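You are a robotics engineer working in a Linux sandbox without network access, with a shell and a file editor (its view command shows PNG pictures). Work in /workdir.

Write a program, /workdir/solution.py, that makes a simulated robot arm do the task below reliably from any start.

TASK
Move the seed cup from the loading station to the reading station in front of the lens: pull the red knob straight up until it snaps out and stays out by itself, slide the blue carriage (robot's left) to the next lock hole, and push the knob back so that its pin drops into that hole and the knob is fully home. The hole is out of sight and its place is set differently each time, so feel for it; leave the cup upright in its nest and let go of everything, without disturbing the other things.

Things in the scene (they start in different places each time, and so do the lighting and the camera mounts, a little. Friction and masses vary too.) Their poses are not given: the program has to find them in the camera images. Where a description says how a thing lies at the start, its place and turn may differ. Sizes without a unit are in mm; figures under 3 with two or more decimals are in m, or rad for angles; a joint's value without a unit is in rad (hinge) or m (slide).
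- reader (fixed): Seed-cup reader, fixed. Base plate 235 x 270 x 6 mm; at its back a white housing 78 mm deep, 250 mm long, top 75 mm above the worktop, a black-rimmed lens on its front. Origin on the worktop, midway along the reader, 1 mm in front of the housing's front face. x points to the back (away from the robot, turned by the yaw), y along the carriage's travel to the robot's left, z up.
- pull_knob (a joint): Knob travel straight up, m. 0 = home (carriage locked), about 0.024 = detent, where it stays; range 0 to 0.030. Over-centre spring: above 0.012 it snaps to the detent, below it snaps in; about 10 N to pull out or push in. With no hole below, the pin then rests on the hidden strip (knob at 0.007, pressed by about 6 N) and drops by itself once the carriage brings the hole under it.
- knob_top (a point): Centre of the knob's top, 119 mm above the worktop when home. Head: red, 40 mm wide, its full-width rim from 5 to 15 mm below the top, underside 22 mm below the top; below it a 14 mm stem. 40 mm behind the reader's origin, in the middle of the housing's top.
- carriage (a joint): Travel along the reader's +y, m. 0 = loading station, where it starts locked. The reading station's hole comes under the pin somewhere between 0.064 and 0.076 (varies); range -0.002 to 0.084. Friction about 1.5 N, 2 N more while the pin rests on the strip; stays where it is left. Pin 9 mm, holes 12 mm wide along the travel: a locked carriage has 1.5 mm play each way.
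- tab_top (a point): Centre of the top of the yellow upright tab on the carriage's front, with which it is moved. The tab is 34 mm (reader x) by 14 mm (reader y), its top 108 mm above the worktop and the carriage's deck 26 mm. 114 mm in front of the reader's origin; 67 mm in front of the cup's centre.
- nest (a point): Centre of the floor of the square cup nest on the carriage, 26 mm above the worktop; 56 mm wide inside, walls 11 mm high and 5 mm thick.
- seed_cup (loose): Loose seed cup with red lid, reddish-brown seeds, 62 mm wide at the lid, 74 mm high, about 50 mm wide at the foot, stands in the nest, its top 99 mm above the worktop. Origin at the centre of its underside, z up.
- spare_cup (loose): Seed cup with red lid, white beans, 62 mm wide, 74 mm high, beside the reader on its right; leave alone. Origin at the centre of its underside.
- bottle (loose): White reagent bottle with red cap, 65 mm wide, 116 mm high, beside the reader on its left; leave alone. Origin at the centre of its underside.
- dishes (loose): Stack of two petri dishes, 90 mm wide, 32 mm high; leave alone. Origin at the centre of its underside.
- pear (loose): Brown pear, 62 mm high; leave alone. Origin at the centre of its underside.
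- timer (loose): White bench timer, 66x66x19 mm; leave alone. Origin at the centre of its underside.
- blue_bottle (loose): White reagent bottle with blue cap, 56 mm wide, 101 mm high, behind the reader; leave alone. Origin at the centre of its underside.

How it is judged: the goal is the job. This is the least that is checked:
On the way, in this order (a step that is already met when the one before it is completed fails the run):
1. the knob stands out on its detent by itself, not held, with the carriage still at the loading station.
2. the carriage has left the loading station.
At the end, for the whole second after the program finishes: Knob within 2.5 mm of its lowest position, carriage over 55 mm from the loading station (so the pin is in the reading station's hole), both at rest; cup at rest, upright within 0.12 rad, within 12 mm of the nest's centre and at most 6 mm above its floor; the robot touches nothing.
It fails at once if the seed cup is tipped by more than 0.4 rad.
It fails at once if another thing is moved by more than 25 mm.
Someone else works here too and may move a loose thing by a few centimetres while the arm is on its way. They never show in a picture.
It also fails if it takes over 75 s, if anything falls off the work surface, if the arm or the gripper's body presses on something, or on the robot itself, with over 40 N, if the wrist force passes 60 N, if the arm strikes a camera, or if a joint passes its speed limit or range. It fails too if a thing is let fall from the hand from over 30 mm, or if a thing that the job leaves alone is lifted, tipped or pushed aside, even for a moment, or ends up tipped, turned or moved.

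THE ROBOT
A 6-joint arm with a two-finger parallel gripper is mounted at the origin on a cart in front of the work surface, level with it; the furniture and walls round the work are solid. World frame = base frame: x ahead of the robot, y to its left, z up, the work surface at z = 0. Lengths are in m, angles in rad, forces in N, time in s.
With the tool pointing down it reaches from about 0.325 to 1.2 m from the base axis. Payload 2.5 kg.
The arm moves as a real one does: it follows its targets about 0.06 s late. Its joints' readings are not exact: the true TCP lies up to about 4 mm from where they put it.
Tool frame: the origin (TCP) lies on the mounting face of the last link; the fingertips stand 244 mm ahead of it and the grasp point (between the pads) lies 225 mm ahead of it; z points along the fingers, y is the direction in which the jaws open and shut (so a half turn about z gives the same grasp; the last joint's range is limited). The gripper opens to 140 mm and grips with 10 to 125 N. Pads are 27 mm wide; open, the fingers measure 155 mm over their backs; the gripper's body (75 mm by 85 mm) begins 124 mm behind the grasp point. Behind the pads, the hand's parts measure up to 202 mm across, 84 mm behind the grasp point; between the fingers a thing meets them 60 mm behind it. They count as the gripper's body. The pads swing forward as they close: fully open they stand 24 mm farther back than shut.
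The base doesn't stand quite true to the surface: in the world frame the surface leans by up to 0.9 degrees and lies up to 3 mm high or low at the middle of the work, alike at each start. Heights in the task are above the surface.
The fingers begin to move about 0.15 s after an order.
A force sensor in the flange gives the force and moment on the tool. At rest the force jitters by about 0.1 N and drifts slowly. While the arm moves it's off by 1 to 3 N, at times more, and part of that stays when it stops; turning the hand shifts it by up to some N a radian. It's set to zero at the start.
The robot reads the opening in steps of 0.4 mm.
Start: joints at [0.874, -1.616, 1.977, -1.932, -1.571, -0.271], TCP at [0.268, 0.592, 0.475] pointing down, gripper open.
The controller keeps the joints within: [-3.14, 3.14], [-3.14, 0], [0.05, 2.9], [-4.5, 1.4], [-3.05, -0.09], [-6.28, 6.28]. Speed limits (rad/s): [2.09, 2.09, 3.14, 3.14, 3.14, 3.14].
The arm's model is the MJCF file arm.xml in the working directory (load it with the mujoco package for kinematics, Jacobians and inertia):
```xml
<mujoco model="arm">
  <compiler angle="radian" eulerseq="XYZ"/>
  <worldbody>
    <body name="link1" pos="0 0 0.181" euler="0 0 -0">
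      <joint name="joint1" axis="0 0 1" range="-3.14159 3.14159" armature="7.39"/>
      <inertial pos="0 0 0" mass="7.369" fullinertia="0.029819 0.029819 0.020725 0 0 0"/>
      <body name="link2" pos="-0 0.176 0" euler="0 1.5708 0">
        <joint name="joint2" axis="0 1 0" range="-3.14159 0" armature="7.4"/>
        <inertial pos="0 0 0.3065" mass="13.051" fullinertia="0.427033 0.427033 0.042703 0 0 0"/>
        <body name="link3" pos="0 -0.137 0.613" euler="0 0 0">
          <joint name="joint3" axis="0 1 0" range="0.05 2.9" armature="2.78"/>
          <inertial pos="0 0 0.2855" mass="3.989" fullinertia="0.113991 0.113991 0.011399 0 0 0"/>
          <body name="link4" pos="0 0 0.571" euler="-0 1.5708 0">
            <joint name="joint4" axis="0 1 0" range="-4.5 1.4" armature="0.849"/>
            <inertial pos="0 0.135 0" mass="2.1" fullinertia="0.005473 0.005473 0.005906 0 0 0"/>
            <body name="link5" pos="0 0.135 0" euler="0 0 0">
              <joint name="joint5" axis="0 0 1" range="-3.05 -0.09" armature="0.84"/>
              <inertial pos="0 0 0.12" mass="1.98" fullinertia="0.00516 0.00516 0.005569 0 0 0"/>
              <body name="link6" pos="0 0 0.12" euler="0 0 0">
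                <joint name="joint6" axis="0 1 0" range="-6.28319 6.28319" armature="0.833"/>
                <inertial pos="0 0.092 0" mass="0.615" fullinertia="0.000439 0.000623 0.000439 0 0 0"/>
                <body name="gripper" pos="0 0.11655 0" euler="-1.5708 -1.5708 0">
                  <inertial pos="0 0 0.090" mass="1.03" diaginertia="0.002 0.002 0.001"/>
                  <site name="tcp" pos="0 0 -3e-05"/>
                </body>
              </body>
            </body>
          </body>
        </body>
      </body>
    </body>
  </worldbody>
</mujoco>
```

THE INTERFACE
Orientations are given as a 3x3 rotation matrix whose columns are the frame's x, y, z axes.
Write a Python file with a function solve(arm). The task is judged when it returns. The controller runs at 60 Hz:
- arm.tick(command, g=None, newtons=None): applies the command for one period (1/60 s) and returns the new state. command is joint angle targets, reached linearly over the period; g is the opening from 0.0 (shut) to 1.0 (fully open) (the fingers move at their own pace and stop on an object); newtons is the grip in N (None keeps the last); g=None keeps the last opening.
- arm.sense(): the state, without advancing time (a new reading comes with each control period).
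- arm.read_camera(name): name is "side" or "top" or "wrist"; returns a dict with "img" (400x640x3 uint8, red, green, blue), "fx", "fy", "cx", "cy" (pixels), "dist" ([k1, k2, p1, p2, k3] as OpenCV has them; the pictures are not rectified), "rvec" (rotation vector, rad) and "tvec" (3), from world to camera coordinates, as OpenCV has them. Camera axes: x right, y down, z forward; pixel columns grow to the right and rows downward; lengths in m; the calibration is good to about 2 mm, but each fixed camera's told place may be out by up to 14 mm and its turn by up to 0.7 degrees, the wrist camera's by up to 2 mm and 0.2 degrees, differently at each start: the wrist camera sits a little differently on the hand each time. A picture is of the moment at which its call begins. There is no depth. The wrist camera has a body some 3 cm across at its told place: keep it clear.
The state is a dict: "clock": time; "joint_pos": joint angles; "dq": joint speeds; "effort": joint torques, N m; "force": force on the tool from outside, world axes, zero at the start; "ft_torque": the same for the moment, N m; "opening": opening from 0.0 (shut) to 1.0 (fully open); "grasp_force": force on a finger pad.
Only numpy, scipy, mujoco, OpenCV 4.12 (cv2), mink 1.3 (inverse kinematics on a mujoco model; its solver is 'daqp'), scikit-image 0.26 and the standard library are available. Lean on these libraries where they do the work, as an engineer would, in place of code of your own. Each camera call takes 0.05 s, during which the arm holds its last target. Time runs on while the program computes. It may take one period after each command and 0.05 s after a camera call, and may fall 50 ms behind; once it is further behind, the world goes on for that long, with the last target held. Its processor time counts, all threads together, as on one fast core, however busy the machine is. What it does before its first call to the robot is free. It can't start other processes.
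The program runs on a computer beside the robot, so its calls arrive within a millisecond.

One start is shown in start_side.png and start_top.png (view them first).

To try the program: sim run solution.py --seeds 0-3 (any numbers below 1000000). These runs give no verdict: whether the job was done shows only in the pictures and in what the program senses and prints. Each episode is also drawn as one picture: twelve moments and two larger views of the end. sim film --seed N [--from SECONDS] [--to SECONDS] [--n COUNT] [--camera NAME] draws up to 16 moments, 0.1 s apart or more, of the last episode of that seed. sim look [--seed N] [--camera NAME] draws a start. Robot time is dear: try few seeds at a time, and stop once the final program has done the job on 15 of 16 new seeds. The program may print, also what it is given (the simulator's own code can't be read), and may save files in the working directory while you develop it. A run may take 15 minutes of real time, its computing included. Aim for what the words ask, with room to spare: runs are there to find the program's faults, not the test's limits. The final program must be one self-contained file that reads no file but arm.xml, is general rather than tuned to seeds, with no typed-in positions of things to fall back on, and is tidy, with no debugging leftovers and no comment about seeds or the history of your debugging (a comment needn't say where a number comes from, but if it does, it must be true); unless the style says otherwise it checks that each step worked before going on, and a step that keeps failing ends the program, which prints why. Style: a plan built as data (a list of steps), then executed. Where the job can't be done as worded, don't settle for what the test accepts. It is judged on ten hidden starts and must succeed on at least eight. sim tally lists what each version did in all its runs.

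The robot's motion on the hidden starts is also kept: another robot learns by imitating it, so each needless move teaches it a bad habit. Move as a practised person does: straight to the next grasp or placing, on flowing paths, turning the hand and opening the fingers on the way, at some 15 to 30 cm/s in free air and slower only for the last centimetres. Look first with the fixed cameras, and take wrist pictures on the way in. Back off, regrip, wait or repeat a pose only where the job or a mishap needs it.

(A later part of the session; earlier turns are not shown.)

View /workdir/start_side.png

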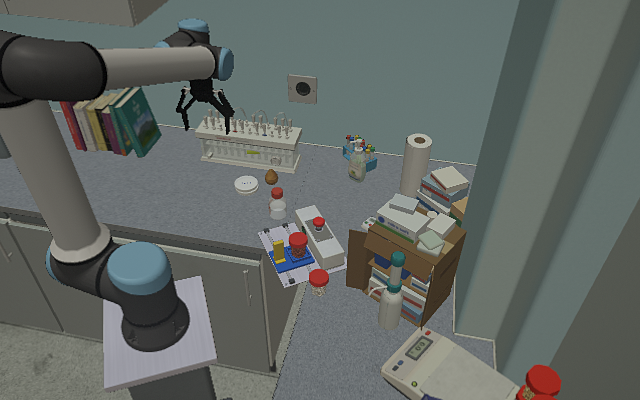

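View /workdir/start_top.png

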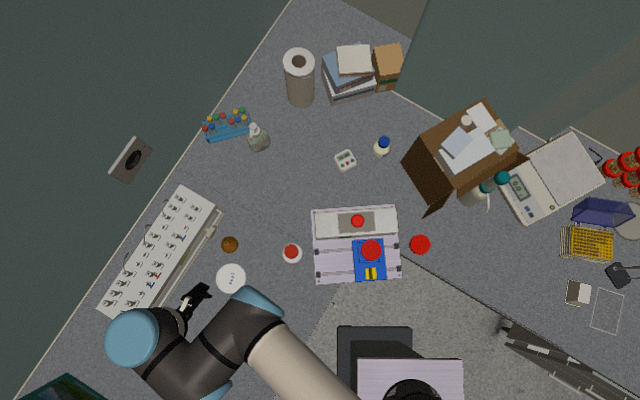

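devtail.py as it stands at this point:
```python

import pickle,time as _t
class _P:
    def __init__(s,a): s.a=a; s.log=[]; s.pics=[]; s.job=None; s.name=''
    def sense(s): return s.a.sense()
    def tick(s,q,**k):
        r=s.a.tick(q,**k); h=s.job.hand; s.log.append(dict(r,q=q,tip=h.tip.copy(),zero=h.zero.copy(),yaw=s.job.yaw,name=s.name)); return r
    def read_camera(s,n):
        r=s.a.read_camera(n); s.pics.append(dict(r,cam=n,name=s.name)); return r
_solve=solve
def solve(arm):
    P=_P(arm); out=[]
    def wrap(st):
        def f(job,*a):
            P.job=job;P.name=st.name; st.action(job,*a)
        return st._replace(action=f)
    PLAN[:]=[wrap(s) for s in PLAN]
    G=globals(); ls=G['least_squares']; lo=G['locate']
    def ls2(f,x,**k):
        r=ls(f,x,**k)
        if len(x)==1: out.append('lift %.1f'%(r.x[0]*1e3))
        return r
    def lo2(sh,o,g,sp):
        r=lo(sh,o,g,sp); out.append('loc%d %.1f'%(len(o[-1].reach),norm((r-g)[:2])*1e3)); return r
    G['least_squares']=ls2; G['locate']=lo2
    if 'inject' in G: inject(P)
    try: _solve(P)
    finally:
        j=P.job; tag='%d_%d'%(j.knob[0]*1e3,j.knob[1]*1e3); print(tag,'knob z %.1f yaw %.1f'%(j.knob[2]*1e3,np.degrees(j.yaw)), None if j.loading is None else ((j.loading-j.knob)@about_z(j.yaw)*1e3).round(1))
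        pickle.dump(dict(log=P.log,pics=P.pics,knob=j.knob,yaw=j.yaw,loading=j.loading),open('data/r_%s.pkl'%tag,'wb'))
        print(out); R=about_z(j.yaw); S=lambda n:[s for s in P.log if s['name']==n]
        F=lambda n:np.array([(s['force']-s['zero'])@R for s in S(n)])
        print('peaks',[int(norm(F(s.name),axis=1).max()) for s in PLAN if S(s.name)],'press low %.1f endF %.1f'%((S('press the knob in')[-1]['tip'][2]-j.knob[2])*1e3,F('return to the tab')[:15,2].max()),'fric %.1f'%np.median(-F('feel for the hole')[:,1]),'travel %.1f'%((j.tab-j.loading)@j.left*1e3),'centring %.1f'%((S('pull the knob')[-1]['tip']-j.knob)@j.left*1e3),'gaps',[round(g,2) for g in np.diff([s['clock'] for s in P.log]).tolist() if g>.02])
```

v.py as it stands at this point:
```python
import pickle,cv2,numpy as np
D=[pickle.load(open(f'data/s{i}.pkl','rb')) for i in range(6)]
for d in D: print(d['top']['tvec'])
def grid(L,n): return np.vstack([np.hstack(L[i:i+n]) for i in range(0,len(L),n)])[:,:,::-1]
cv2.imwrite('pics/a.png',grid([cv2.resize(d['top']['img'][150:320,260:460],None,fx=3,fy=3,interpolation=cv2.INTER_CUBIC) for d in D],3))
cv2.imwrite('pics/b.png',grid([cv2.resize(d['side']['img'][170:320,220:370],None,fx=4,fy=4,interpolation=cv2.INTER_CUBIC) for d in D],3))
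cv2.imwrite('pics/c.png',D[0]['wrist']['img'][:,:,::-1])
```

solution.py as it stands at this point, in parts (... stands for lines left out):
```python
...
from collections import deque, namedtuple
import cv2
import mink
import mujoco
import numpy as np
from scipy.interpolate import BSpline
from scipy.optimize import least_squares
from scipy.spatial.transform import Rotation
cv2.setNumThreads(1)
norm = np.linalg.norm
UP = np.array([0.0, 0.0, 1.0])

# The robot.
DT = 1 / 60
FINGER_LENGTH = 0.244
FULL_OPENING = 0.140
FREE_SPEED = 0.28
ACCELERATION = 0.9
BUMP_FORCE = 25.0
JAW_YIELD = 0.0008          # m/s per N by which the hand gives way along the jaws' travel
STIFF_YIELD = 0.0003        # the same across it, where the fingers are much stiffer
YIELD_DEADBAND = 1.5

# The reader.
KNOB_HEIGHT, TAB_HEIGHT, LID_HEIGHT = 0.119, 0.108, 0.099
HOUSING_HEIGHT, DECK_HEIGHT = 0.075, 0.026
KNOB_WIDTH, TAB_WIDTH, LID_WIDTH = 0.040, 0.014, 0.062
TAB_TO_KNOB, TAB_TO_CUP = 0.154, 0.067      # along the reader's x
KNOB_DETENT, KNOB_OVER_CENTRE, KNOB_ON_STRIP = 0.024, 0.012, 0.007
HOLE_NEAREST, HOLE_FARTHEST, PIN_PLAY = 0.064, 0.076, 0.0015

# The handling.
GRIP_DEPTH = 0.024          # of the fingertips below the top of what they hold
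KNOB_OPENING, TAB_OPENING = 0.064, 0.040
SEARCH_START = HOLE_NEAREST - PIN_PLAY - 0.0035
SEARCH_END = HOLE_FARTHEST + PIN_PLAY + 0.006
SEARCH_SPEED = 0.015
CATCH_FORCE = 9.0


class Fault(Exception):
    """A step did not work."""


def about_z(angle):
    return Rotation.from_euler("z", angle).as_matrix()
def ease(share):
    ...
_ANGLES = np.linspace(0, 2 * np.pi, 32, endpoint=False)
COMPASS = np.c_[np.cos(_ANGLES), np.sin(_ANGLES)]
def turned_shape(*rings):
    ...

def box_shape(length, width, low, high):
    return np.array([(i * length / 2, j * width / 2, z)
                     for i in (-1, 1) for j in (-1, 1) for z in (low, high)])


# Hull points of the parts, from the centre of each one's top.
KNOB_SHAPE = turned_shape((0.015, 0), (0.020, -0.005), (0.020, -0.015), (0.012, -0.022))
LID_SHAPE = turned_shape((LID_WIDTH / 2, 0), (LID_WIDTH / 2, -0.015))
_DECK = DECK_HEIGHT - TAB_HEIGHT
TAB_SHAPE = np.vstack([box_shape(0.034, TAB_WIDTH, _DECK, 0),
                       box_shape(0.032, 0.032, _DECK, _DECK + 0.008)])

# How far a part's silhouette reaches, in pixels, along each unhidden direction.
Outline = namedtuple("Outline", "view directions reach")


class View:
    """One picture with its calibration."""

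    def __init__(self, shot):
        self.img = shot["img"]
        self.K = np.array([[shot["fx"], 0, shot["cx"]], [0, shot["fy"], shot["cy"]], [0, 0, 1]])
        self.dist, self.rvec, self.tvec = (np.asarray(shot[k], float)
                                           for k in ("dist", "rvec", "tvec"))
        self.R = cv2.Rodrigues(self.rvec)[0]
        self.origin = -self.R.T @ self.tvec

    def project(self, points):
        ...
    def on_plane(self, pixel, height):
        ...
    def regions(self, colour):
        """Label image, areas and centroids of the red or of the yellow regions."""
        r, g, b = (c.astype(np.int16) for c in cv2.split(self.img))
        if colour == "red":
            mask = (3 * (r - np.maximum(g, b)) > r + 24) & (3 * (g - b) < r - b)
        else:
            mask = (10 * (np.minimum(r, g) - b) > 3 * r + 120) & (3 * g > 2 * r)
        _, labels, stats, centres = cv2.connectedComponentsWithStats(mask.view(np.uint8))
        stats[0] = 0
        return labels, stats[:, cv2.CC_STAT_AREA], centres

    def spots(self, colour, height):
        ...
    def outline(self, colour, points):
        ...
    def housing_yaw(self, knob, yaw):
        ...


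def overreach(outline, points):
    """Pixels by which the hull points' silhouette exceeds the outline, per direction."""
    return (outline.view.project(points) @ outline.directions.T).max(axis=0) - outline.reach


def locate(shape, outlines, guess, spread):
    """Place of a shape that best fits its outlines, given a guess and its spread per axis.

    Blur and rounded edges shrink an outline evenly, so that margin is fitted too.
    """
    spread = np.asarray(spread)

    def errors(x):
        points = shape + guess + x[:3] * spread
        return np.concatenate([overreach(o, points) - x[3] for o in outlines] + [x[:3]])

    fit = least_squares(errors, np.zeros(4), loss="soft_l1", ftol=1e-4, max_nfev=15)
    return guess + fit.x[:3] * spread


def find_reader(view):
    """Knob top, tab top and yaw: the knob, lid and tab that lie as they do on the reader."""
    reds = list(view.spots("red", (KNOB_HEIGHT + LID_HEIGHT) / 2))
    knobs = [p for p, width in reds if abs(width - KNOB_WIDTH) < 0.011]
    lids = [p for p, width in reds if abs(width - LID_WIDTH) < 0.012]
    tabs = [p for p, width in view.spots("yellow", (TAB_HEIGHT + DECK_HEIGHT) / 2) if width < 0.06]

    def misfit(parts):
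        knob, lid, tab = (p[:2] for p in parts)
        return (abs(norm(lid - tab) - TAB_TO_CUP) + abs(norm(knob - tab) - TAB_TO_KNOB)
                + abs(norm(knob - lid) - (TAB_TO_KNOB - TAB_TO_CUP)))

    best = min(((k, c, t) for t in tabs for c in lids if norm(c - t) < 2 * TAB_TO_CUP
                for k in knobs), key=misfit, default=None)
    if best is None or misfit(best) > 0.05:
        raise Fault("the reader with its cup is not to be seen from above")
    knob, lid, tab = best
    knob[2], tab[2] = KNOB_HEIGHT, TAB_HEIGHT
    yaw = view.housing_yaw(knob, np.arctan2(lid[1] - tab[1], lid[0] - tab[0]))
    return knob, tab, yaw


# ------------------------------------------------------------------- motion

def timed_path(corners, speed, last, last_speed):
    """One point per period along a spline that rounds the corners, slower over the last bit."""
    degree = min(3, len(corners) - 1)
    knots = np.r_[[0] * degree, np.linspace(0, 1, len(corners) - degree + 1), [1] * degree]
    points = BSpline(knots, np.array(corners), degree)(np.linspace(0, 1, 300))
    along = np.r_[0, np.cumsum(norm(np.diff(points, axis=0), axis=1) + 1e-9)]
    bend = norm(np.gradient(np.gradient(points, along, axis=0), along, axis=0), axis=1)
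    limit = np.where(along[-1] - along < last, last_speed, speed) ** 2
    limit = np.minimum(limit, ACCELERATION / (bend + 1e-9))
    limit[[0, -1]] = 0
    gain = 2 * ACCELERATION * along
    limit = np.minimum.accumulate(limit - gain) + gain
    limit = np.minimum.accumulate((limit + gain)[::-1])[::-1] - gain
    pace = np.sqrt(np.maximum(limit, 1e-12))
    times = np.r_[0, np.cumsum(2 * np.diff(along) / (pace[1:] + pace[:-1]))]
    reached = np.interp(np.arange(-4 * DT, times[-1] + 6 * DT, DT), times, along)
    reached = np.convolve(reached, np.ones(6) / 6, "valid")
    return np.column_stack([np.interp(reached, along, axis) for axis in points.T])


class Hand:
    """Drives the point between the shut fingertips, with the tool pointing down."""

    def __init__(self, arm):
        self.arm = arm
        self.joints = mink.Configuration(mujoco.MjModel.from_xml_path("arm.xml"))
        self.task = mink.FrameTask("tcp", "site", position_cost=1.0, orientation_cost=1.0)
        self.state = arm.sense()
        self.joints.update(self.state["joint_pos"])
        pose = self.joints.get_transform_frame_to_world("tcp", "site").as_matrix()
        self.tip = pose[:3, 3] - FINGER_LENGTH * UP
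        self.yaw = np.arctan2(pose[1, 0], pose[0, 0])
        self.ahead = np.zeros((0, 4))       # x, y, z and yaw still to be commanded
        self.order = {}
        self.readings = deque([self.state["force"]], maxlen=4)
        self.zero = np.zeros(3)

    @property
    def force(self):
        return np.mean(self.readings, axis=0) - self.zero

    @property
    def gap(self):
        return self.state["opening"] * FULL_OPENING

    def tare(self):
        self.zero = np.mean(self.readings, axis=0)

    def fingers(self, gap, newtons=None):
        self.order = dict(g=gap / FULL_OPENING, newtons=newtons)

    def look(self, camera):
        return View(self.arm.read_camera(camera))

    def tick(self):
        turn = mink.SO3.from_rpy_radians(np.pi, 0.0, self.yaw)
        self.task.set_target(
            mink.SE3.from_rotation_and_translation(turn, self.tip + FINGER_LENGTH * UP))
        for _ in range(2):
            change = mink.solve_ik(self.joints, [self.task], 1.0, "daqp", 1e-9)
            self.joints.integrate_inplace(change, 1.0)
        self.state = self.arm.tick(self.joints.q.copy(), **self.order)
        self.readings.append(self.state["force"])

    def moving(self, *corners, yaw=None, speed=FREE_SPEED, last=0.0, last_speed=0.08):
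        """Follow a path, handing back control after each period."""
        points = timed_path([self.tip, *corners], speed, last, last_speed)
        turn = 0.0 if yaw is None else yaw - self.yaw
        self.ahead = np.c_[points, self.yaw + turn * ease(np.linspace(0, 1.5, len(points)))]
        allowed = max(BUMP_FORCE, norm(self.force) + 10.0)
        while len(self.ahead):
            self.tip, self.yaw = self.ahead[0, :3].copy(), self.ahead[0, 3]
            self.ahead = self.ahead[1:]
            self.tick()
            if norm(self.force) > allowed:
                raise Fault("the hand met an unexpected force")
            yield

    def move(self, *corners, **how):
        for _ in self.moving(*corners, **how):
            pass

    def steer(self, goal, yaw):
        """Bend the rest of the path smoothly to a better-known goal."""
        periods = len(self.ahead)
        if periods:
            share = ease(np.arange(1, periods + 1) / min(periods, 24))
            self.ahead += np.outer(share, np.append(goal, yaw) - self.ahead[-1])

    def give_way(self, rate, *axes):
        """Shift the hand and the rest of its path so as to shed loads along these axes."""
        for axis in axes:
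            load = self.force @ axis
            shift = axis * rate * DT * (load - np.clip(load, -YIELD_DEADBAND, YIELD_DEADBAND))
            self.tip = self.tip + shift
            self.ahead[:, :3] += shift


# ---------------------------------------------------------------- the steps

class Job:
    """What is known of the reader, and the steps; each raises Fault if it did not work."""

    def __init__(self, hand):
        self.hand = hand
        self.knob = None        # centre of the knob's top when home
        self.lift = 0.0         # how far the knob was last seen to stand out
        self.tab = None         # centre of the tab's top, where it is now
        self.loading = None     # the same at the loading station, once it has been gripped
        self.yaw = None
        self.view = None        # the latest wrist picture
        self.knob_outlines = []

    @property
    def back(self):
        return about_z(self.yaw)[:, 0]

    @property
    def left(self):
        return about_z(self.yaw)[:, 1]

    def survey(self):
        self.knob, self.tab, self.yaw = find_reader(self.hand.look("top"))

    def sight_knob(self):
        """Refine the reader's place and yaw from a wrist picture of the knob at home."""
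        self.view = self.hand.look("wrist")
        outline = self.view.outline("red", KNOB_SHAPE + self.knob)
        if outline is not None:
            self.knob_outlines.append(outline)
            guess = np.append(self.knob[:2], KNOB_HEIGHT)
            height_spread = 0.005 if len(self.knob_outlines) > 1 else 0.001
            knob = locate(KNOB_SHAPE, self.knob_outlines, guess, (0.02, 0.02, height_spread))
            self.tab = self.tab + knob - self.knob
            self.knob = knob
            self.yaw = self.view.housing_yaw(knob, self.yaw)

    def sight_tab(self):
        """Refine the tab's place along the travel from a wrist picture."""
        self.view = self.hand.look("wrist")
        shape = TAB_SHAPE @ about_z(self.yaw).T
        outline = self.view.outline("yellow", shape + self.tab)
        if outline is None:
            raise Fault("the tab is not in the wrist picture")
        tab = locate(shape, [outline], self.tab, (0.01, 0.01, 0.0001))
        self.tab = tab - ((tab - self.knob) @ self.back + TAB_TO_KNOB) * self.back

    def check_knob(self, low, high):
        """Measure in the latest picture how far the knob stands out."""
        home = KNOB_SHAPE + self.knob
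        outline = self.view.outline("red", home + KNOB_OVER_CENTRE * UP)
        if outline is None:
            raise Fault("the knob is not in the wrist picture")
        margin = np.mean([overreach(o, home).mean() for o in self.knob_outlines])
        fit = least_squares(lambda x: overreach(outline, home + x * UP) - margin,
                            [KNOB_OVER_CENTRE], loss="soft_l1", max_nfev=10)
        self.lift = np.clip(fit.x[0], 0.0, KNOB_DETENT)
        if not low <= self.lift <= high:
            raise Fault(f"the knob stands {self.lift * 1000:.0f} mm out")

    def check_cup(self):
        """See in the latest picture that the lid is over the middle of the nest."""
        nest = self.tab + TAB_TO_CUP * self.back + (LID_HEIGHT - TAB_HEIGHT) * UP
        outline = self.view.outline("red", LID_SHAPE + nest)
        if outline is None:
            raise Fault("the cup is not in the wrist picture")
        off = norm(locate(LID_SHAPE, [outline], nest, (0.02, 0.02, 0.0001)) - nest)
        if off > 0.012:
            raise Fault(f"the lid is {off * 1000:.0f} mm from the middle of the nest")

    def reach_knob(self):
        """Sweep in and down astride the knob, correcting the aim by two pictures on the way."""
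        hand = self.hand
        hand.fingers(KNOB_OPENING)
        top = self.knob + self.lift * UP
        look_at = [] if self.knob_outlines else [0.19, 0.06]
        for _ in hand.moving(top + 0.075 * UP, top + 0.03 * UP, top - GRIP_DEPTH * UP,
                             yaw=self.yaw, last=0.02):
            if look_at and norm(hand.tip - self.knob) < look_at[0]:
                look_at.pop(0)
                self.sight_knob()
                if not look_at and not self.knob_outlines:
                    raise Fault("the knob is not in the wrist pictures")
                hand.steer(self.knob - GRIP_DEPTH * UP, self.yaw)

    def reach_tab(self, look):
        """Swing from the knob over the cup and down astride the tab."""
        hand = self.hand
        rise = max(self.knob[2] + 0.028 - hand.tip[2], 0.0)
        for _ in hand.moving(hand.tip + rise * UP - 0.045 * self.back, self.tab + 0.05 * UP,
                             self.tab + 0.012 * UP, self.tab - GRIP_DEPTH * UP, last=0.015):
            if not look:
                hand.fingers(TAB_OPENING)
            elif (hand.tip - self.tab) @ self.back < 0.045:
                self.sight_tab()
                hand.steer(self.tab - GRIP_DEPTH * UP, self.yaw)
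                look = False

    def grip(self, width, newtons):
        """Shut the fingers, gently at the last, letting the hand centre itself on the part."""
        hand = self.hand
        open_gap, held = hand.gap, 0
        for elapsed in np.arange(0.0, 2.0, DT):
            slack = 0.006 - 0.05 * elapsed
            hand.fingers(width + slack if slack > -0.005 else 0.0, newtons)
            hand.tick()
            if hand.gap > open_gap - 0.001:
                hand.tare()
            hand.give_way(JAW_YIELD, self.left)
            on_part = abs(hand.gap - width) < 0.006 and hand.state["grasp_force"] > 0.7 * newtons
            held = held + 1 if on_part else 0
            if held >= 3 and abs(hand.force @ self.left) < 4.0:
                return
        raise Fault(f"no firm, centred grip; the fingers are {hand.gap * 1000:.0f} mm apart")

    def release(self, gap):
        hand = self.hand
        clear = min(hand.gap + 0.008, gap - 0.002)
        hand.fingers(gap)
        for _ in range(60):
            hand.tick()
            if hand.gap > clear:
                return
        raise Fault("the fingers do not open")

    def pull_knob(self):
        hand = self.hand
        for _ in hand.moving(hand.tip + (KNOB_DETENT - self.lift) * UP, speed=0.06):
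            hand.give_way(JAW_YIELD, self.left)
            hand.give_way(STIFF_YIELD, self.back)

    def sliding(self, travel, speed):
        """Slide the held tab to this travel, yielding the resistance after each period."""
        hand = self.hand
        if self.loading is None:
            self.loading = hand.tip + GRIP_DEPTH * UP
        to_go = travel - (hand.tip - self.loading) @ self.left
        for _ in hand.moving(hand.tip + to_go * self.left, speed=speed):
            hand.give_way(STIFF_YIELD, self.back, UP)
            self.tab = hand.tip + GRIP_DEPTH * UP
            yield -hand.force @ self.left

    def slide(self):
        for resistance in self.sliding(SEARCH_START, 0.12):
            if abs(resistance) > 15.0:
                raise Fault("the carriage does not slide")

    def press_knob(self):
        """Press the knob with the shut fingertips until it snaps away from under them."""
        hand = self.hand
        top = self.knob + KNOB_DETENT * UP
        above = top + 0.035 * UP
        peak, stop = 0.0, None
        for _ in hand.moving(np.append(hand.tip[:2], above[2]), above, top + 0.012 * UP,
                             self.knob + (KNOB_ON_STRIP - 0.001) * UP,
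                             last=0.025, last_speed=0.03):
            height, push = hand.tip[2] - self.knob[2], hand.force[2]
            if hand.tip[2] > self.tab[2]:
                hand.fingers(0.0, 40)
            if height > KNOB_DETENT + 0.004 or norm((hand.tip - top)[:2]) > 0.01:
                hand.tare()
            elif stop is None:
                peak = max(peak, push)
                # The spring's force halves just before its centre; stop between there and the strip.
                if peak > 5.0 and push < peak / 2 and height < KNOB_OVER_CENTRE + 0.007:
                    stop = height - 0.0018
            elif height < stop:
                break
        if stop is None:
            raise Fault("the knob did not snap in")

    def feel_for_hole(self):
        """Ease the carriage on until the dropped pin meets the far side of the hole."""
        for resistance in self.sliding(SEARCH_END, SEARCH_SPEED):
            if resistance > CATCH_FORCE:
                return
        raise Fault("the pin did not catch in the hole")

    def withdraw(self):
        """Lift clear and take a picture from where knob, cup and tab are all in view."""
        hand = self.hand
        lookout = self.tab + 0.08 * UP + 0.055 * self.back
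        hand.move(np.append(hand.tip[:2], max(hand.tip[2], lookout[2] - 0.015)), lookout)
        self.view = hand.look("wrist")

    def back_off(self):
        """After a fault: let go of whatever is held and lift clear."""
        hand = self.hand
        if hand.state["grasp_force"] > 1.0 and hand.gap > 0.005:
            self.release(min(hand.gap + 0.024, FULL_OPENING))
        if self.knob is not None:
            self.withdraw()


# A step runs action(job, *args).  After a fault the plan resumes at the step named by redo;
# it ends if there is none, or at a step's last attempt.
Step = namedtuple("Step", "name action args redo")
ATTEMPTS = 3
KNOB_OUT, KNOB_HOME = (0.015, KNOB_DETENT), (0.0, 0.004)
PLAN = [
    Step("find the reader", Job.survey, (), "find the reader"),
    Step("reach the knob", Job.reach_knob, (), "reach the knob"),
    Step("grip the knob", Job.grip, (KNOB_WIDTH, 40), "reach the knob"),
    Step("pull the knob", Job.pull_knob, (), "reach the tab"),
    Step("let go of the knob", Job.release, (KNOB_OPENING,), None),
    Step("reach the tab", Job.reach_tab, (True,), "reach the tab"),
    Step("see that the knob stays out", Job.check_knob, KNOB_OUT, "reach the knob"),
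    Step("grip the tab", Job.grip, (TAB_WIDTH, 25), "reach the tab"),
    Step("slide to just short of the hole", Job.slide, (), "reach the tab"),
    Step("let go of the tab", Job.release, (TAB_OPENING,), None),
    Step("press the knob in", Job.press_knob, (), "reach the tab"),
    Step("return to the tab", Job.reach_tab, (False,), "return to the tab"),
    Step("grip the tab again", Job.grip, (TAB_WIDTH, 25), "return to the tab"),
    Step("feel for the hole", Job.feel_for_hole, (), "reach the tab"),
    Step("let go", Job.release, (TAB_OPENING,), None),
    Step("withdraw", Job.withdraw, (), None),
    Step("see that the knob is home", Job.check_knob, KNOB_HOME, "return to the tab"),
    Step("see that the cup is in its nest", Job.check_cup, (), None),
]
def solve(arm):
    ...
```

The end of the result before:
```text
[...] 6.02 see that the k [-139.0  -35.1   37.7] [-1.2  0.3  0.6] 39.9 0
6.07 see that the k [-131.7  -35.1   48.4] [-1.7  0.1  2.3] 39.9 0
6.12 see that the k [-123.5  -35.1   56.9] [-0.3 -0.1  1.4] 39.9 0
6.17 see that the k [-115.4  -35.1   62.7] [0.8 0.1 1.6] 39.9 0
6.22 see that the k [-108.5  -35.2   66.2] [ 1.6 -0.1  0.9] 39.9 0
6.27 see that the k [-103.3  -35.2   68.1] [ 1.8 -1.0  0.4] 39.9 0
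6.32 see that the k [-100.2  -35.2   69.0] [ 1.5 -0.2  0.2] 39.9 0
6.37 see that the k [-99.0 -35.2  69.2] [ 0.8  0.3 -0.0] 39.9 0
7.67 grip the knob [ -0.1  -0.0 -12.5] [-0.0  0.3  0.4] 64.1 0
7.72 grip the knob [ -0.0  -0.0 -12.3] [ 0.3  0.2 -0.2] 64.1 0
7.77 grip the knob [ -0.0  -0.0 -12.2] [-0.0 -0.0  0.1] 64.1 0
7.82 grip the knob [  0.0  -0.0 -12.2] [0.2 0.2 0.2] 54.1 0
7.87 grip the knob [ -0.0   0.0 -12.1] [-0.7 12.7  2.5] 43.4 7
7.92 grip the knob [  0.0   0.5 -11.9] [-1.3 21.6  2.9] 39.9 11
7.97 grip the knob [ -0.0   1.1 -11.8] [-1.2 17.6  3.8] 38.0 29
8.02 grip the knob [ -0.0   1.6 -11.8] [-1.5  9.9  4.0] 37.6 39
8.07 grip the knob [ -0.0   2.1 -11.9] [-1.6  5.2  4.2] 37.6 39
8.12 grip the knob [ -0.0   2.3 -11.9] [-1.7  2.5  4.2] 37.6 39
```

```bash
cd /workdir; python - <<'E'
s=open('solution.py').read()
def rep(a,b):
    global s
    assert s.count(a)==1,a
    s=s.replace(a,b)
rep("(0.020, -0.005), (0.020, -0.015)","(0.0193, -0.005), (0.0193, -0.015)")
rep("def locate(shape, outlines, guess, spread):","def locate(shape, outlines, guess, spread, margin=None):")
rep("Blur and rounded edges shrink an outline evenly, so that margin is fitted too.","Blur and rounded edges shrink an outline by an even margin, which is fitted unless given.")
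rep('''        return np.concatenate([overreach(o, points) - x[3] for o in outlines] + [x[:3]])

    fit = least_squares(errors, np.zeros(4), loss="soft_l1", ftol=1e-4, max_nfev=15)
''','''        shrink = x[3] if margin is None else margin
        return np.concatenate([overreach(o, points) - shrink for o in outlines] + [x[:3]])

    fit = least_squares(errors, np.zeros(4 if margin is None else 3),
                        loss="soft_l1", ftol=1e-4, max_nfev=15)
''')
rep('"""Measure in the latest picture how far the knob stands out."""','"""Tell from the knob\'s size in the latest picture how far it stands out."""')
rep('''        home = KNOB_SHAPE + self.knob
        outline = self.view.outline("red", home + KNOB_OVER_CENTRE * UP)
''','''        halfway = self.knob + KNOB_OVER_CENTRE * UP
        outline = self.view.outline("red", KNOB_SHAPE + halfway)
''')
rep('''        margin = np.mean([overreach(o, home).mean() for o in self.knob_outlines])
        fit = least_squares(lambda x: overreach(outline, home + x * UP) - margin,
                            [KNOB_OVER_CENTRE], loss="soft_l1", max_nfev=10)
        self.lift = np.clip(fit.x[0], 0.0, KNOB_DETENT)
''','''        margin = overreach(self.knob_outlines[-1], KNOB_SHAPE + self.knob).mean()
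        top = locate(KNOB_SHAPE, [outline], halfway, (0.002, 0.002, 0.02), margin)
        self.lift = np.clip(top[2] - self.knob[2], 0.0, KNOB_DETENT)
''')
rep('''            if look_at and norm(hand.tip - self.knob) < look_at[0]:
''','''            to_knob = self.knob - hand.tip
            in_view = to_knob @ about_z(hand.yaw)[:, 0] < VIEW_AHEAD
            if look_at and in_view and norm(to_knob) < look_at[0]:
''')
rep("FREE_SPEED = 0.28\n","VIEW_AHEAD = 0.10           # how far ahead of the fingers the wrist camera takes in the knob\nFREE_SPEED = 0.28\n")
rep('''                raise Fault("the hand met an unexpected force")
''','''                self.halt()
                raise Fault("the hand met an unexpected force")
''')
rep('''        self.joints.update(self.state["joint_pos"])
        pose = self.joints.get_transform_frame_to_world("tcp", "site").as_matrix()
        self.tip = pose[:3, 3] - FINGER_LENGTH * UP
        self.yaw = np.arctan2(pose[1, 0], pose[0, 0])
        self.ahead = np.zeros((0, 4))       # x, y, z and yaw still to be commanded
''','')
rep('''        self.zero = np.zeros(3)
''','''        self.zero = np.zeros(3)
        self.halt()

    def halt(self):
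        """Drop the path and set the target to where the hand is, since it runs behind."""
        self.joints.update(self.state["joint_pos"])
        pose = self.joints.get_transform_frame_to_world("tcp", "site").as_matrix()
        self.tip = pose[:3, 3] - FINGER_LENGTH * UP
        self.yaw = np.arctan2(pose[1, 0], pose[0, 0])
        self.ahead = np.zeros((0, 4))       # x, y, z and yaw still to be commanded
''')
rep('''speed=0.06):
            hand.give_way(JAW_YIELD, self.left)
            hand.give_way(STIFF_YIELD, self.back)
''','''speed=0.05):
            hand.give_way(JAW_YIELD, self.left)
            hand.give_way(STIFF_YIELD, self.back)
            if -hand.force[2] > JAM_FORCE:
                hand.halt()
                raise Fault("the knob comes no farther")
''')
rep('''> 15.0:
''','''> JAM_FORCE:
                self.hand.halt()
''')
rep("CATCH_FORCE = 9.0\n","CATCH_FORCE = 9.0\nJAM_FORCE = 17.0\n")
rep("(KNOB_WIDTH, 40)","(KNOB_WIDTH, 25)")
open('solution.py','w').write(s)
d=open('devtail.py').read()
d=d.replace("def lo2(sh,o,g,sp):","def lo2(sh,o,g,sp,m=None):").replace("r=lo(sh,o,g,sp); out.append(","r=lo(sh,o,g,sp,m); out.append('lift %.1f'%((r-g)[2]*1e3+12) if m is not None else ")
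open('devtail.py','w').write(d)
E
cat > t4.py <<'E'
import pickle,glob,numpy as np
from solution import *
for f in sorted(glob.glob('data/r_*')):
    d=pickle.load(open(f,'rb'))
    class H:
        L=list(d['pics'])
        def look(s,n): return View(s.L.pop(0))
    j=Job(H()); j.survey(); j.sight_knob(); j.sight_knob(); o=[]
    for p in H.L:
        v=View(p); h=j.knob+.012*UP; m=overreach(j.knob_outlines[-1],KNOB_SHAPE+j.knob).mean()
        o.append('%.1f'%((locate(KNOB_SHAPE,[v.outline('red',KNOB_SHAPE+h)],h,(.002,.002,.02),m)-j.knob)[2]*1e3))
    print(f,'%.1f'%(j.knob[2]*1e3),'%.2f'%m,o)
E
python t4.py
cat solution.py devtail.py > dev.py
cat dev.py - > inj.py <<'E'
def inject(P):
    N=[s.name for s in PLAN]
    def once(name,fn):
        i=N.index(name); old=PLAN[i].action; c=[0]
        def f(job,*a):
            c[0]+=1
            return fn(job) if c[0]==1 else old(job,*a)
        PLAN[i]=PLAN[i]._replace(action=f)
    def misread(job): job.lift=.007; raise Fault('INJECTED misread')
    once("see that the knob stays out",misread)
    once("feel for the hole",lambda job:None)
E
sim run inj.py --seeds 2
```

```text
data/r_574_237.pkl 121.6 0.10 ['24.1', '-0.1']
data/r_579_208.pkl 121.0 0.37 ['24.5', '25.7', '1.7']
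data/r_605_154.pkl 121.7 0.31 ['23.4', '25.2']
data/r_611_153.pkl 120.8 0.39 ['25.9', '0.6']
data/r_645_204.pkl 121.7 0.33 ['25.3', '-0.2']
data/r_662_164.pkl 121.5 -0.09 ['22.7', '25.6', '-0.7']
data/r_663_189.pkl 119.7 0.06 ['25.4', '0.2']
seed 2: ran (21.85 s)
  peaks (forces smoothed over 0.04 s; joint_speed as a share of its limit): {'wrist_N': 36.09, 'joint_speed': 0.27}
  printed:
    Could not see that the knob stays out: INJECTED misread.
    Could not pull the knob: the knob comes no farther.
    Could not see that the knob is home: the knob stands 9 mm out.
    Done: the cup is at the reading station and the knob is home.
    605_154 knob z 121.9 yaw -7.4 [-154.   -34.9  -11. ]
    ['loc32 12.7', 'loc32 1.4', 'loc32 3.8', 'loc32 1.3', 'lift 24.7', 'lift 8.9', 'lift 1.5', 'loc32 4.2']
    peaks [7, 24, 49, 2, 5, 8, 5, 1, 10, 2, 8, 13, 17, 3, 1] press low 8.6 endF 0.4 fric 2.8 travel 74.0 centring -35.1 gaps [0.07, 0.07, 0.07, 0.07, 0.07, 0.07, 0.07, 0.07]
seed 2 drawn, picture: /workdir/pics/film_17_2.png
1 run
```

```bash
cd /workdir; sed -i 's/(0.0, 0.004)/(0.0, 0.0045)/' solution.py; cat solution.py devtail.py > dev.py
(cat dev.py; sed -n '/^def inject/,/_replace(action=f)/p' inj.py; echo '    once("pull the knob",lambda job:None); once("press the knob in",lambda job:job.withdraw())') > inj2.py
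sim run inj2.py --seeds 7; sim run dev.py --seeds 8-11
```

```text
seed 7: ran (25.78 s)
  peaks (forces smoothed over 0.04 s; joint_speed as a share of its limit): {'wrist_N': 15.62, 'joint_speed': 0.27}
  printed:
    Could not see that the knob stays out: the knob stands 2 mm out.
    Could not feel for the hole: the pin did not catch in the hole.
    Done: the cup is at the reading station and the knob is home.
    613_192 knob z 121.8 yaw -2.6 [-154.   -35.1  -11. ]
    ['loc32 3.0', 'loc32 1.2', 'loc32 3.5', 'lift 2.2', 'loc32 0.9', 'lift 25.1', 'loc29 2.7', 'lift 22.6', 'lift -0.7', 'loc32 2.7']
    peaks [6, 12, 12, 7, 6, 3, 8, 7, 3, 11, 3, 7, 11, 16, 2] press low 8.1 endF -0.2 fric 2.2 travel 81.2 centring 1.1 gaps [0.07, 0.07, 0.07, 0.07, 0.07, 0.07, 0.07, 0.07]
seed 7 drawn, picture: /workdir/pics/film_18_7.png
1 run
seed 8: ran (13.92 s)
  peaks (forces smoothed over 0.04 s; joint_speed as a share of its limit): {'wrist_N': 22.02, 'joint_speed': 0.29}
  printed:
    Done: the cup is at the reading station and the knob is home.
    530_247 knob z 120.8 yaw 16.6 [-154.   -34.8  -11. ]
    ['loc32 4.9', 'loc28 1.2', 'loc32 3.0', 'lift 25.2', 'lift 2.5', 'loc32 3.6']
    peaks [9, 24, 12, 2, 5, 8, 7, 2, 11, 2, 9, 12, 16, 3] press low 8.7 endF 1.1 fric 2.6 travel 80.2 centring 2.4 gaps [0.07, 0.07, 0.07]
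seed 9: ran (14.48 s)
  peaks (forces smoothed over 0.04 s; joint_speed as a share of its limit): {'wrist_N': 22.72, 'joint_speed': 0.25}
  printed:
    Done: the cup is at the reading station and the knob is home.
    631_201 knob z 123.2 yaw -5.8 [-154.   -33.8  -11. ]
    ['loc32 14.4', 'loc32 1.7', 'loc32 3.3', 'lift 24.3', 'lift 1.9', 'loc32 4.7']
    peaks [6, 25, 14, 2, 5, 14, 7, 1, 11, 3, 7, 13, 17, 3] press low 7.2 endF 0.8 fric 2.9 travel 82.0 centring 3.0 gaps [0.07, 0.07, 0.07]
seed 10: ran (13.55 s)
  peaks (forces smoothed over 0.04 s; joint_speed as a share of its limit): {'wrist_N': 15.86, 'joint_speed': 0.26}
  printed:
    Done: the cup is at the reading station and the knob is home.
    652_146 knob z 121.0 yaw -5.0 [-154.   -34.7  -11. ]
    ['loc32 7.6', 'loc32 0.8', 'loc32 5.7', 'lift 25.7', 'lift 1.1', 'loc32 3.9']
    peaks [7, 6, 12, 3, 5, 8, 9, 1, 11, 2, 7, 12, 16, 2] press low 10.1 endF 0.6 fric 2.8 travel 70.0 centring 0.0 gaps [0.07, 0.07, 0.07]
seed 11: ran (14.52 s)
  peaks (forces smoothed over 0.04 s; joint_speed as a share of its limit): {'wrist_N': 30.67, 'joint_speed': 0.26}
  printed:
    Done: the cup is at the reading station and the knob is home.
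    631_137 knob z 121.4 yaw -9.3 [-154.   -32.5  -11. ]
    ['loc32 19.1', 'loc32 1.4', 'loc32 2.4', 'lift 22.2', 'lift -0.2', 'loc29 4.6']
    peaks [8, 32, 18, 2, 5, 16, 9, 1, 11, 2, 7, 14, 18, 4] press low 9.2 endF 0.5 fric 3.0 travel 81.2 centring 4.2 gaps [0.07, 0.07, 0.07]
seed 8 drawn, picture: /workdir/pics/film_22_8.png
seed 9 drawn, picture: /workdir/pics/film_22_9.png
seed 10 drawn, picture: /workdir/pics/film_22_10.png
seed 11 drawn, picture: /workdir/pics/film_22_11.png
4 run
```

```bash
cd /workdir; cat > t5.py <<'E'
import pickle,glob,numpy as np
from solution import *
m=mujoco.MjModel.from_xml_path('arm.xml'); D=mujoco.MjData(m)
def fk(q):
    D.qpos[:]=q; mujoco.mj_kinematics(m,D); return D.site_xpos[0].copy(),D.site_xmat[0].reshape(3,3).copy()
T=[]
for f in sorted(glob.glob('data/r_*')):
    d=pickle.load(open(f,'rb')); L=d['log']; t=np.array([s['clock'] for s in L]); I=np.flatnonzero(np.diff(t)>.04)
    c=([s for s in L if s['name']=='let go of the knob' or s['name']=='pull the knob'][25]['tip']-d['knob'])@about_z(d['yaw'])[:,1]; o=[]
    for i,p in list(zip(I,d['pics'][1:]))[:3]:
        x,R=fk(L[i]['joint_pos']); v=View(p); a=np.arange(-.040,.0401,.0002)
        px=v.project(x+R[:,2]*.228+R[:,0]*.0135-np.outer(a,R[:,1])).astype('f4')
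        g=cv2.remap(v.img,px[None],None,cv2.INTER_LINEAR)[0].max(1); e=a[g>70]; o.append('%.1f w%.1f (%d %d)'%((e[0]+e[-1])*500,(e[-1]-e[0])*1e3,g[:30].min(),g[-30:].min()))
    im=v.img.copy(); im[px[:,1].astype(int),px[:,0].astype(int)]=(0,255,0); T.append(cv2.resize(im[190:280,260:460],None,fx=2.5,fy=2.5))
    print(f,'%.1f'%(c*1e3),o)
cv2.imwrite('pics/a.png',np.vstack([np.hstack(T[i:i+3]) for i in (0,3,6,9)])[:,:,::-1])
E
python t5.py
```

View /workdir/pics/a.png

```text
data/r_530_247.pkl 2.2 ['-0.0 w80.0 (9 7)', '-0.0 w80.0 (8 8)', '-0.0 w80.0 (9 8)']
data/r_574_237.pkl 2.0 ['3.8 w72.4 (13 14)', '3.8 w72.4 (11 14)', '3.8 w72.4 (13 13)']
data/r_579_208.pkl 0.7 ['-0.0 w80.0 (60 35)', '-0.0 w80.0 (61 54)', '-0.0 w80.0 (138 133)']
data/r_605_154.pkl 2.5 ['-0.0 w80.0 (11 10)', '-0.0 w80.0 (8 8)', '-0.0 w80.0 (10 9)']
data/r_611_153.pkl 2.2 ['4.0 w72.0 (9 9)', '4.0 w72.0 (8 9)', '4.0 w72.0 (8 10)']
data/r_613_192.pkl 0.9 ['-0.0 w80.0 (8 9)', '-0.0 w80.0 (7 8)', '-0.0 w80.0 (9 9)']
data/r_631_137.pkl 4.2 ['-0.0 w80.0 (16 17)', '-0.0 w80.0 (14 16)', '-0.0 w80.0 (16 17)']
data/r_631_201.pkl 3.0 ['-0.0 w80.0 (67 63)', '3.8 w72.4 (57 68)', '3.6 w72.8 (65 72)']
data/r_645_204.pkl 1.6 ['-0.0 w80.0 (10 11)', '4.2 w71.6 (10 12)', '-0.0 w80.0 (10 12)']
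data/r_652_146.pkl 0.0 ['-0.0 w80.0 (11 10)', '-0.0 w80.0 (8 8)', '-0.0 w80.0 (9 9)']
data/r_662_164.pkl 1.7 ['-0.0 w80.0 (10 12)', '-0.0 w80.0 (9 10)', '-0.0 w80.0 (84 114)']
data/r_663_189.pkl 1.5 ['4.4 w71.2 (49 42)', '4.6 w70.8 (44 52)', '-0.0 w80.0 (52 55)']
```

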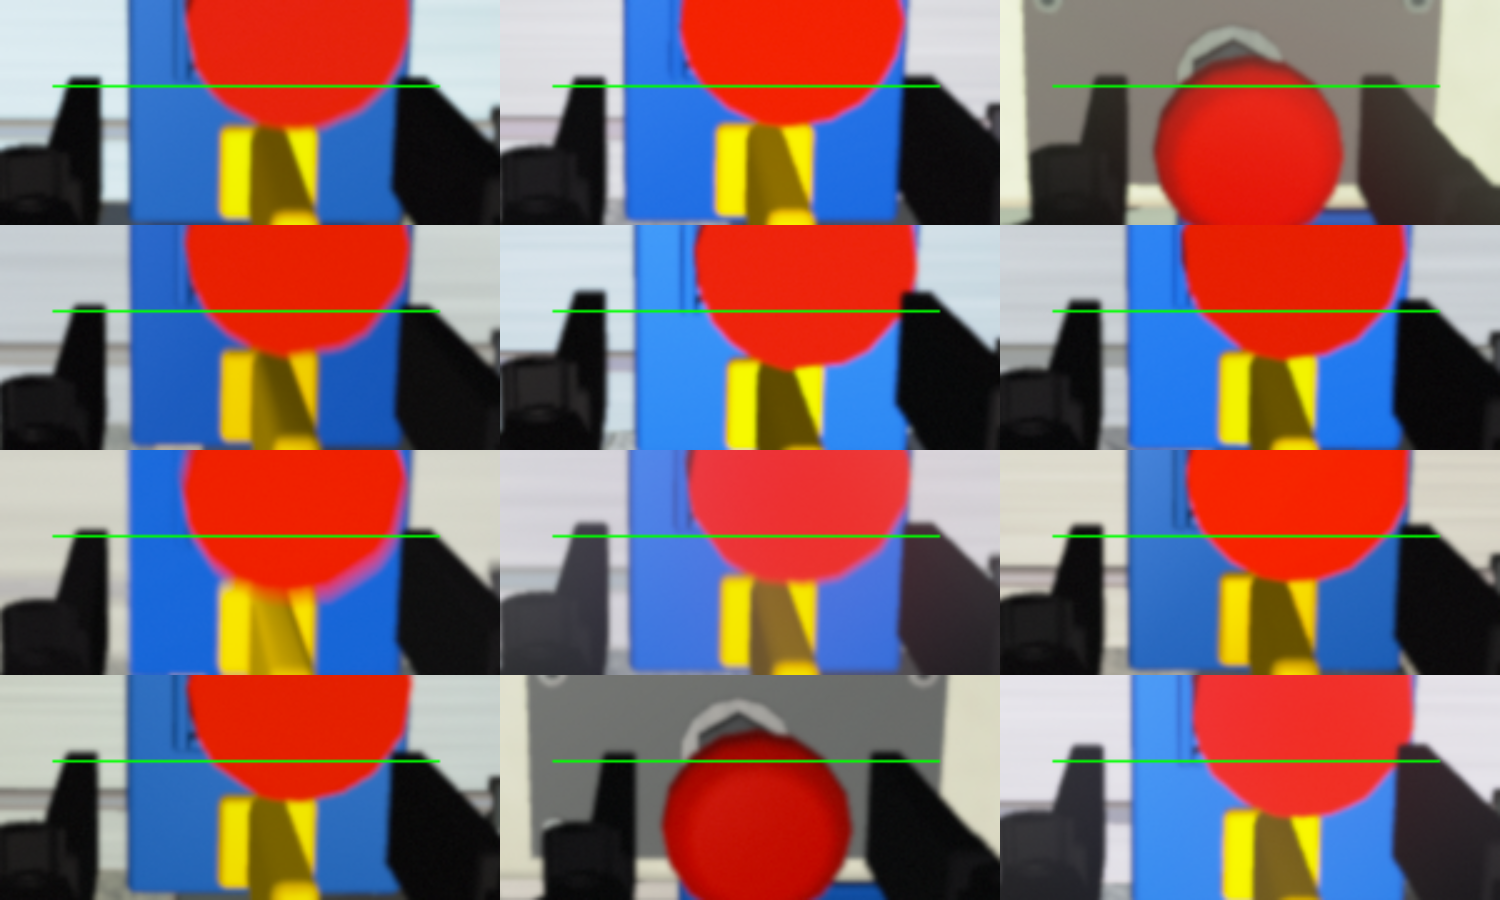

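```bash
cd /workdir; python - <<'E'
s=open('t5.py').read()
s=s.replace(".228",".218")
a=s.index("g=cv2.remap"); b=s.index("\n",a)
s=s[:a]+"g=np.gradient(cv2.remap(cv2.blur(v.img.max(2),(1,5)).astype('f4'),px[None],None,cv2.INTER_CUBIC)[0]); l=a[np.argmax(g*(abs(a+.032)<.005))]; r=a[np.argmin(g*(abs(a-.032)<.005))]; o.append('%.1f w%.1f'%((l+r)*500,(r-l)*1e3))"+s[b:]
exec(s)
E
cat > t6.py <<'E'
import pickle,glob,numpy as np
from solution import *
np.set_printoptions(precision=1,suppress=True,linewidth=200)
for f in sorted(glob.glob('data/r_*')):
    d=pickle.load(open(f,'rb')); v=View(d['pics'][0]); k,t,y=find_reader(v); sh=TAB_SHAPE@about_z(y).T
    t2=locate(sh,[v.outline('yellow',sh+t)],t,(.01,.01,.0001)); k2=locate(KNOB_SHAPE,[v.outline('red',KNOB_SHAPE+k)],k,(.01,.01,.0001))
    p=[p for p in d['pics'] if p['name']=='reach the tab'][0]; R=about_z(d['yaw']); sh=TAB_SHAPE@R.T; g=d['knob']+t-k; o=[]
    for h in (0,.15,.3,.45):
        w=View(dict(p,img=(p['img']*(1-h)+255*h).astype('u1'))); ol=w.outline('yellow',sh+g); ok=w.outline('red',KNOB_SHAPE+d['knob']+.012*UP) is not None
        o.append((None if ol is None else '%.1f'%((locate(sh,[ol],g,(.01,.01,.0001))-d['knob'])@R[:,1]*1e3),ok))
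    print(f,(t-k)@R*1e3,(t2-k2)@R*1e3,o)
E
python t6.py
```

```text
data/r_530_247.pkl 2.2 ['0.6 w58.4', '0.7 w58.2', '0.7 w58.2']
data/r_574_237.pkl 2.0 ['-0.6 w58.8', '-0.4 w58.4', '-0.4 w58.4']
data/r_579_208.pkl 0.7 ['1.3 w57.8', '1.3 w57.8', '3.8 w64.0']
data/r_605_154.pkl 2.5 ['-0.3 w58.2', '-0.1 w57.8', '-0.3 w58.2']
data/r_611_153.pkl 2.2 ['-0.3 w58.2', '-0.1 w57.8', '-0.3 w58.2']
data/r_613_192.pkl 0.9 ['0.6 w58.4', '0.7 w58.2', '0.7 w58.2']
data/r_631_137.pkl 4.2 ['-0.6 w57.6', '-0.6 w57.6', '-0.5 w57.8']
data/r_631_201.pkl 3.0 ['-0.7 w57.8', '-0.6 w57.6', '-0.7 w57.8']
data/r_645_204.pkl 1.6 ['0.1 w58.2', '0.1 w58.2', '0.1 w58.2']
data/r_652_146.pkl 0.0 ['1.4 w57.6', '1.4 w57.6', '1.4 w57.6']
data/r_662_164.pkl 1.7 ['-0.3 w58.2', '-0.3 w58.2', '-0.5 w55.8']
data/r_663_189.pkl 1.5 ['0.4 w57.6', '0.4 w57.6', '0.4 w57.6']
data/r_530_247.pkl [-155.   -31.9  -11. ] [-154.8  -34.8  -11. ] [('-34.8', True), ('-34.8', True), ('-34.9', True), (None, True)]
data/r_574_237.pkl [-155.2  -35.1  -11. ] [-155.   -37.2  -11. ] [('-35.3', True), ('-35.2', True), ('-35.1', True), (None, True)]
data/r_579_208.pkl [-153.2  -30.   -11. ] [-153.  -33.  -11.] [('-35.1', True), ('-35.2', True), ('-38.1', True), (None, True)]
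data/r_605_154.pkl [-156.1  -32.   -11. ] [-155.8  -34.4  -11. ] [('-35.1', True), ('-35.1', True), ('-33.6', True), (None, True)]
data/r_611_153.pkl [-154.   -29.9  -11. ] [-154.1  -32.4  -11. ] [('-35.0', True), ('-35.0', True), ('-41.1', True), (None, True)]
data/r_613_192.pkl [-154.7  -32.2  -11. ] [-154.8  -35.5  -11. ] [('-35.2', True), ('-35.2', True), ('-35.2', True), (None, True)]
data/r_631_137.pkl [-156.   -32.4  -11. ] [-155.6  -35.2  -11. ] [('-33.5', True), ('-33.5', True), ('-33.6', True), ('-32.2', True)]
data/r_631_201.pkl [-156.8  -32.6  -11. ] [-155.7  -34.2  -11. ] [('-34.4', True), ('-39.7', True), (None, True), (None, True)]
data/r_645_204.pkl [-156.1  -31.8  -11. ] [-156.7  -35.5  -11. ] [('-34.6', True), ('-34.7', True), ('-34.6', True), (None, True)]
data/r_652_146.pkl [-156.   -30.1  -11. ] [-155.1  -32.8  -11. ] [('-34.7', True), ('-34.5', True), ('-34.6', True), (None, True)]
data/r_662_164.pkl [-157.   -31.2  -11. ] [-156.1  -33.8  -11. ] [('-34.7', True), ('-34.7', True), ('-34.6', True), (None, True)]
data/r_663_189.pkl [-154.7  -30.8  -11. ] [-153.8  -32.7  -11. ] [('-34.7', True), ('-39.0', True), (None, True), (None, True)]
```

```bash
cd /workdir; python - <<'E'
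s=open('solution.py').read()
def rep(a,b):
    global s
    assert s.count(a)==1,a
    s=s.replace(a,b)
rep("(10 * (np.minimum(r, g) - b) > 3 * r + 120)","(5 * (np.minimum(r, g) - b) > r + 40)")
rep('''    return knob, tab, yaw
''','''    places = []
    for colour, shape, place in (("red", KNOB_SHAPE, knob),
                                 ("yellow", TAB_SHAPE @ about_z(yaw).T, tab)):
        outline = view.outline(colour, shape + place)
        places.append(place if outline is None else locate(shape, [outline], place, LEVEL))
    return *places, yaw
''')
rep('''# How far a part's''','''LEVEL = (0.015, 0.015, 0.0001)      # spread of a guess whose height is known

# How far a part's''')
rep("_DECK + 0.008)])\n\n","_DECK + 0.008)])\n")
rep("(0.02, 0.02, 0.0001)","LEVEL")
rep('''        if outline is None:
            raise Fault("the tab is not in the wrist picture")
        tab = locate(shape, [outline], self.tab, (0.01, 0.01, 0.0001))
        self.tab = tab - (''','''        tab = self.tab if outline is None else locate(shape, [outline], self.tab, LEVEL)
        self.tab = tab - (''')
rep('''    """One picture with its calibration."""

    def __init__(self, shot):''','''    """One picture with its calibration; shift corrects the camera's told place."""

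    def __init__(self, shot, shift=(0.0, 0.0, 0.0)):''')
rep('''        self.origin = -self''','''        self.tvec = self.tvec - self.R @ shift
        self.origin = -self''')
rep('''    def look(self, camera):
        return View(self.arm.read_camera(camera))
''','''    def look(self, camera):
        error = self.camera_error if camera == "wrist" else 0.0
        return View(self.arm.read_camera(camera), -error * about_z(self.yaw)[:, 1])

    def true_up_camera(self):
        """At rest: find the wrist camera's sideways error from where it sees the fingertips."""
        view = View(self.arm.read_camera("wrist"))
        brightness = cv2.blur(cv2.cvtColor(view.img, cv2.COLOR_RGB2GRAY).astype(np.float32), (1, 5))
        scan = np.linspace(-0.005, 0.005, 51)
        edges = []
        for side in (-1, 1):
            across = np.outer(side * self.gap / 2 + scan, about_z(self.yaw)[:, 1])
            pixels = view.project(self.tip + OPEN_SETBACK * UP + across).astype(np.float32)
            profile = cv2.remap(brightness, pixels[None], None, cv2.INTER_CUBIC)[0]
            edges.append(scan[np.argmin(side * np.gradient(profile))])
        if np.ptp(edges) < 0.004:
            self.camera_error = np.mean(edges)
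''')
rep("        self.order = {}\n","        self.order = {}\n        self.camera_error = 0.0\n")
rep("FULL_OPENING = 0.140\n","FULL_OPENING = 0.140\nOPEN_SETBACK = 0.024        # how much farther back the fingertips stand when fully open\n")
rep('''self.hand.look("top"))
''','''self.hand.look("top"))
        self.hand.true_up_camera()
''')
rep("def timed_path(corners, speed, last, last_speed):","def timed_path(corners, speed, slow):")
rep('''rounds the corners, slower over the last bit."""''','''rounds the corners.

    slow lists (distance from the end, speed within that distance).
    """''')
rep('''    limit = np.where(along[-1] - along < last, last_speed, speed) ** 2
    limit = np.minimum(limit, ACCELERATION / (bend + 1e-9))
''','''    limit = np.minimum(speed ** 2, ACCELERATION / (bend + 1e-9))      # on the squared speed
    for distance, lower in slow:
        limit = np.where(along[-1] - along < distance, np.minimum(limit, lower ** 2), limit)
''')
rep("last=0.0, last_speed=0.08):","slow=()):")
rep("speed, last, last_speed)","speed, slow)")
rep("last=0.02):","slow=[(0.11, 0.18), (0.02, 0.08)]):")
rep(" self.tab - GRIP_DEPTH * UP, last=0.015):"," self.tab - GRIP_DEPTH * UP,\n                             speed=0.2 if look else FREE_SPEED, slow=[(0.015, 0.08)]):")
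rep("(KNOB_ON_STRIP - 0.001)","(KNOB_ON_STRIP - 0.003)")
rep("last=0.025, last_speed=0.03","slow=[(0.027, 0.03)]")
rep("(0.0, 0.0045)","(0.0, 0.005)")
open('solution.py','w').write(s)
E
python t6.py; python - <<'E'
import pickle
from solution import *
for i,c in zip((3,0,1,2,5,4),(1.7,.7,2.5,1.6,1.5,2.2)):
    d=pickle.load(open(f'data/s{i}.pkl','rb'))
    class A:
        def sense(s): return d['s']
        def read_camera(s,n): return d[n]
    o=np.ptp; np.ptp=lambda e:(print(np.round(e,4),end=''),o(e))[1]
    h=Hand(A()); h.true_up_camera(); print(c,h.camera_error); np.ptp=o
E
```

```text
data/r_530_247.pkl [-154.3  -35.1  -11. ] [-154.3  -35.2  -11. ] [('-35.0', True), ('-34.9', True), ('-34.9', True), ('-34.8', True)]
data/r_574_237.pkl [-154.4  -37.4  -11. ] [-154.4  -37.4  -11. ] [('-35.3', True), ('-35.3', True), ('-35.2', True), ('-35.2', True)]
data/r_579_208.pkl [-152.7  -33.5  -11. ] [-152.7  -33.5  -11. ] [('-35.3', True), ('-35.1', True), ('-35.1', True), ('-38.1', True)]
data/r_605_154.pkl [-155.4  -34.7  -11. ] [-155.4  -34.7  -11. ] [('-35.2', True), ('-35.2', True), ('-35.1', True), ('-35.1', True)]
data/r_611_153.pkl [-154.1  -32.5  -11. ] [-154.1  -32.5  -11. ] [('-35.0', True), ('-35.1', True), ('-35.1', True), ('-35.0', True)]
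data/r_613_192.pkl [-154.   -35.1  -11. ] [-154.   -35.1  -11. ] [('-35.3', True), ('-35.2', True), ('-35.3', True), ('-35.2', True)]
data/r_631_137.pkl [-155.2  -35.5  -11. ] [-155.2  -35.5  -11. ] [('-33.6', True), ('-33.6', True), ('-33.6', True), ('-33.6', True)]
data/r_631_201.pkl [-155.3  -34.8  -11. ] [-155.3  -34.9  -11. ] [('-34.5', True), ('-34.5', True), ('-38.1', True), (None, True)]
data/r_645_204.pkl [-156.4  -35.2  -11. ] [-156.4  -35.2  -11. ] [('-34.7', True), ('-34.6', True), ('-34.7', True), ('-34.7', True)]
data/r_652_146.pkl [-154.5  -32.4  -11. ] [-154.5  -32.4  -11. ] [('-34.6', True), ('-34.6', True), ('-34.6', True), ('-34.6', True)]
data/r_662_164.pkl [-155.6  -33.7  -11. ] [-155.6  -33.7  -11. ] [('-34.6', True), ('-34.7', True), ('-34.7', True), ('-34.7', True)]
data/r_663_189.pkl [-153.4  -33.2  -11. ] [-153.4  -33.2  -11. ] [('-34.8', True), ('-34.7', True), ('-34.7', True), ('-40.9', True)]
[-0.0026 -0.0022]1.7 -0.0024000000000000002
[-0.0008 -0.0002]0.7 -0.0004999999999999996
[-0.0024 -0.0022]2.5 -0.0023
[-0.0024 -0.0016]1.6 -0.002
[-0.0014 -0.0022]1.5 -0.0018
[-0.0024 -0.0022]2.2 -0.0023
```

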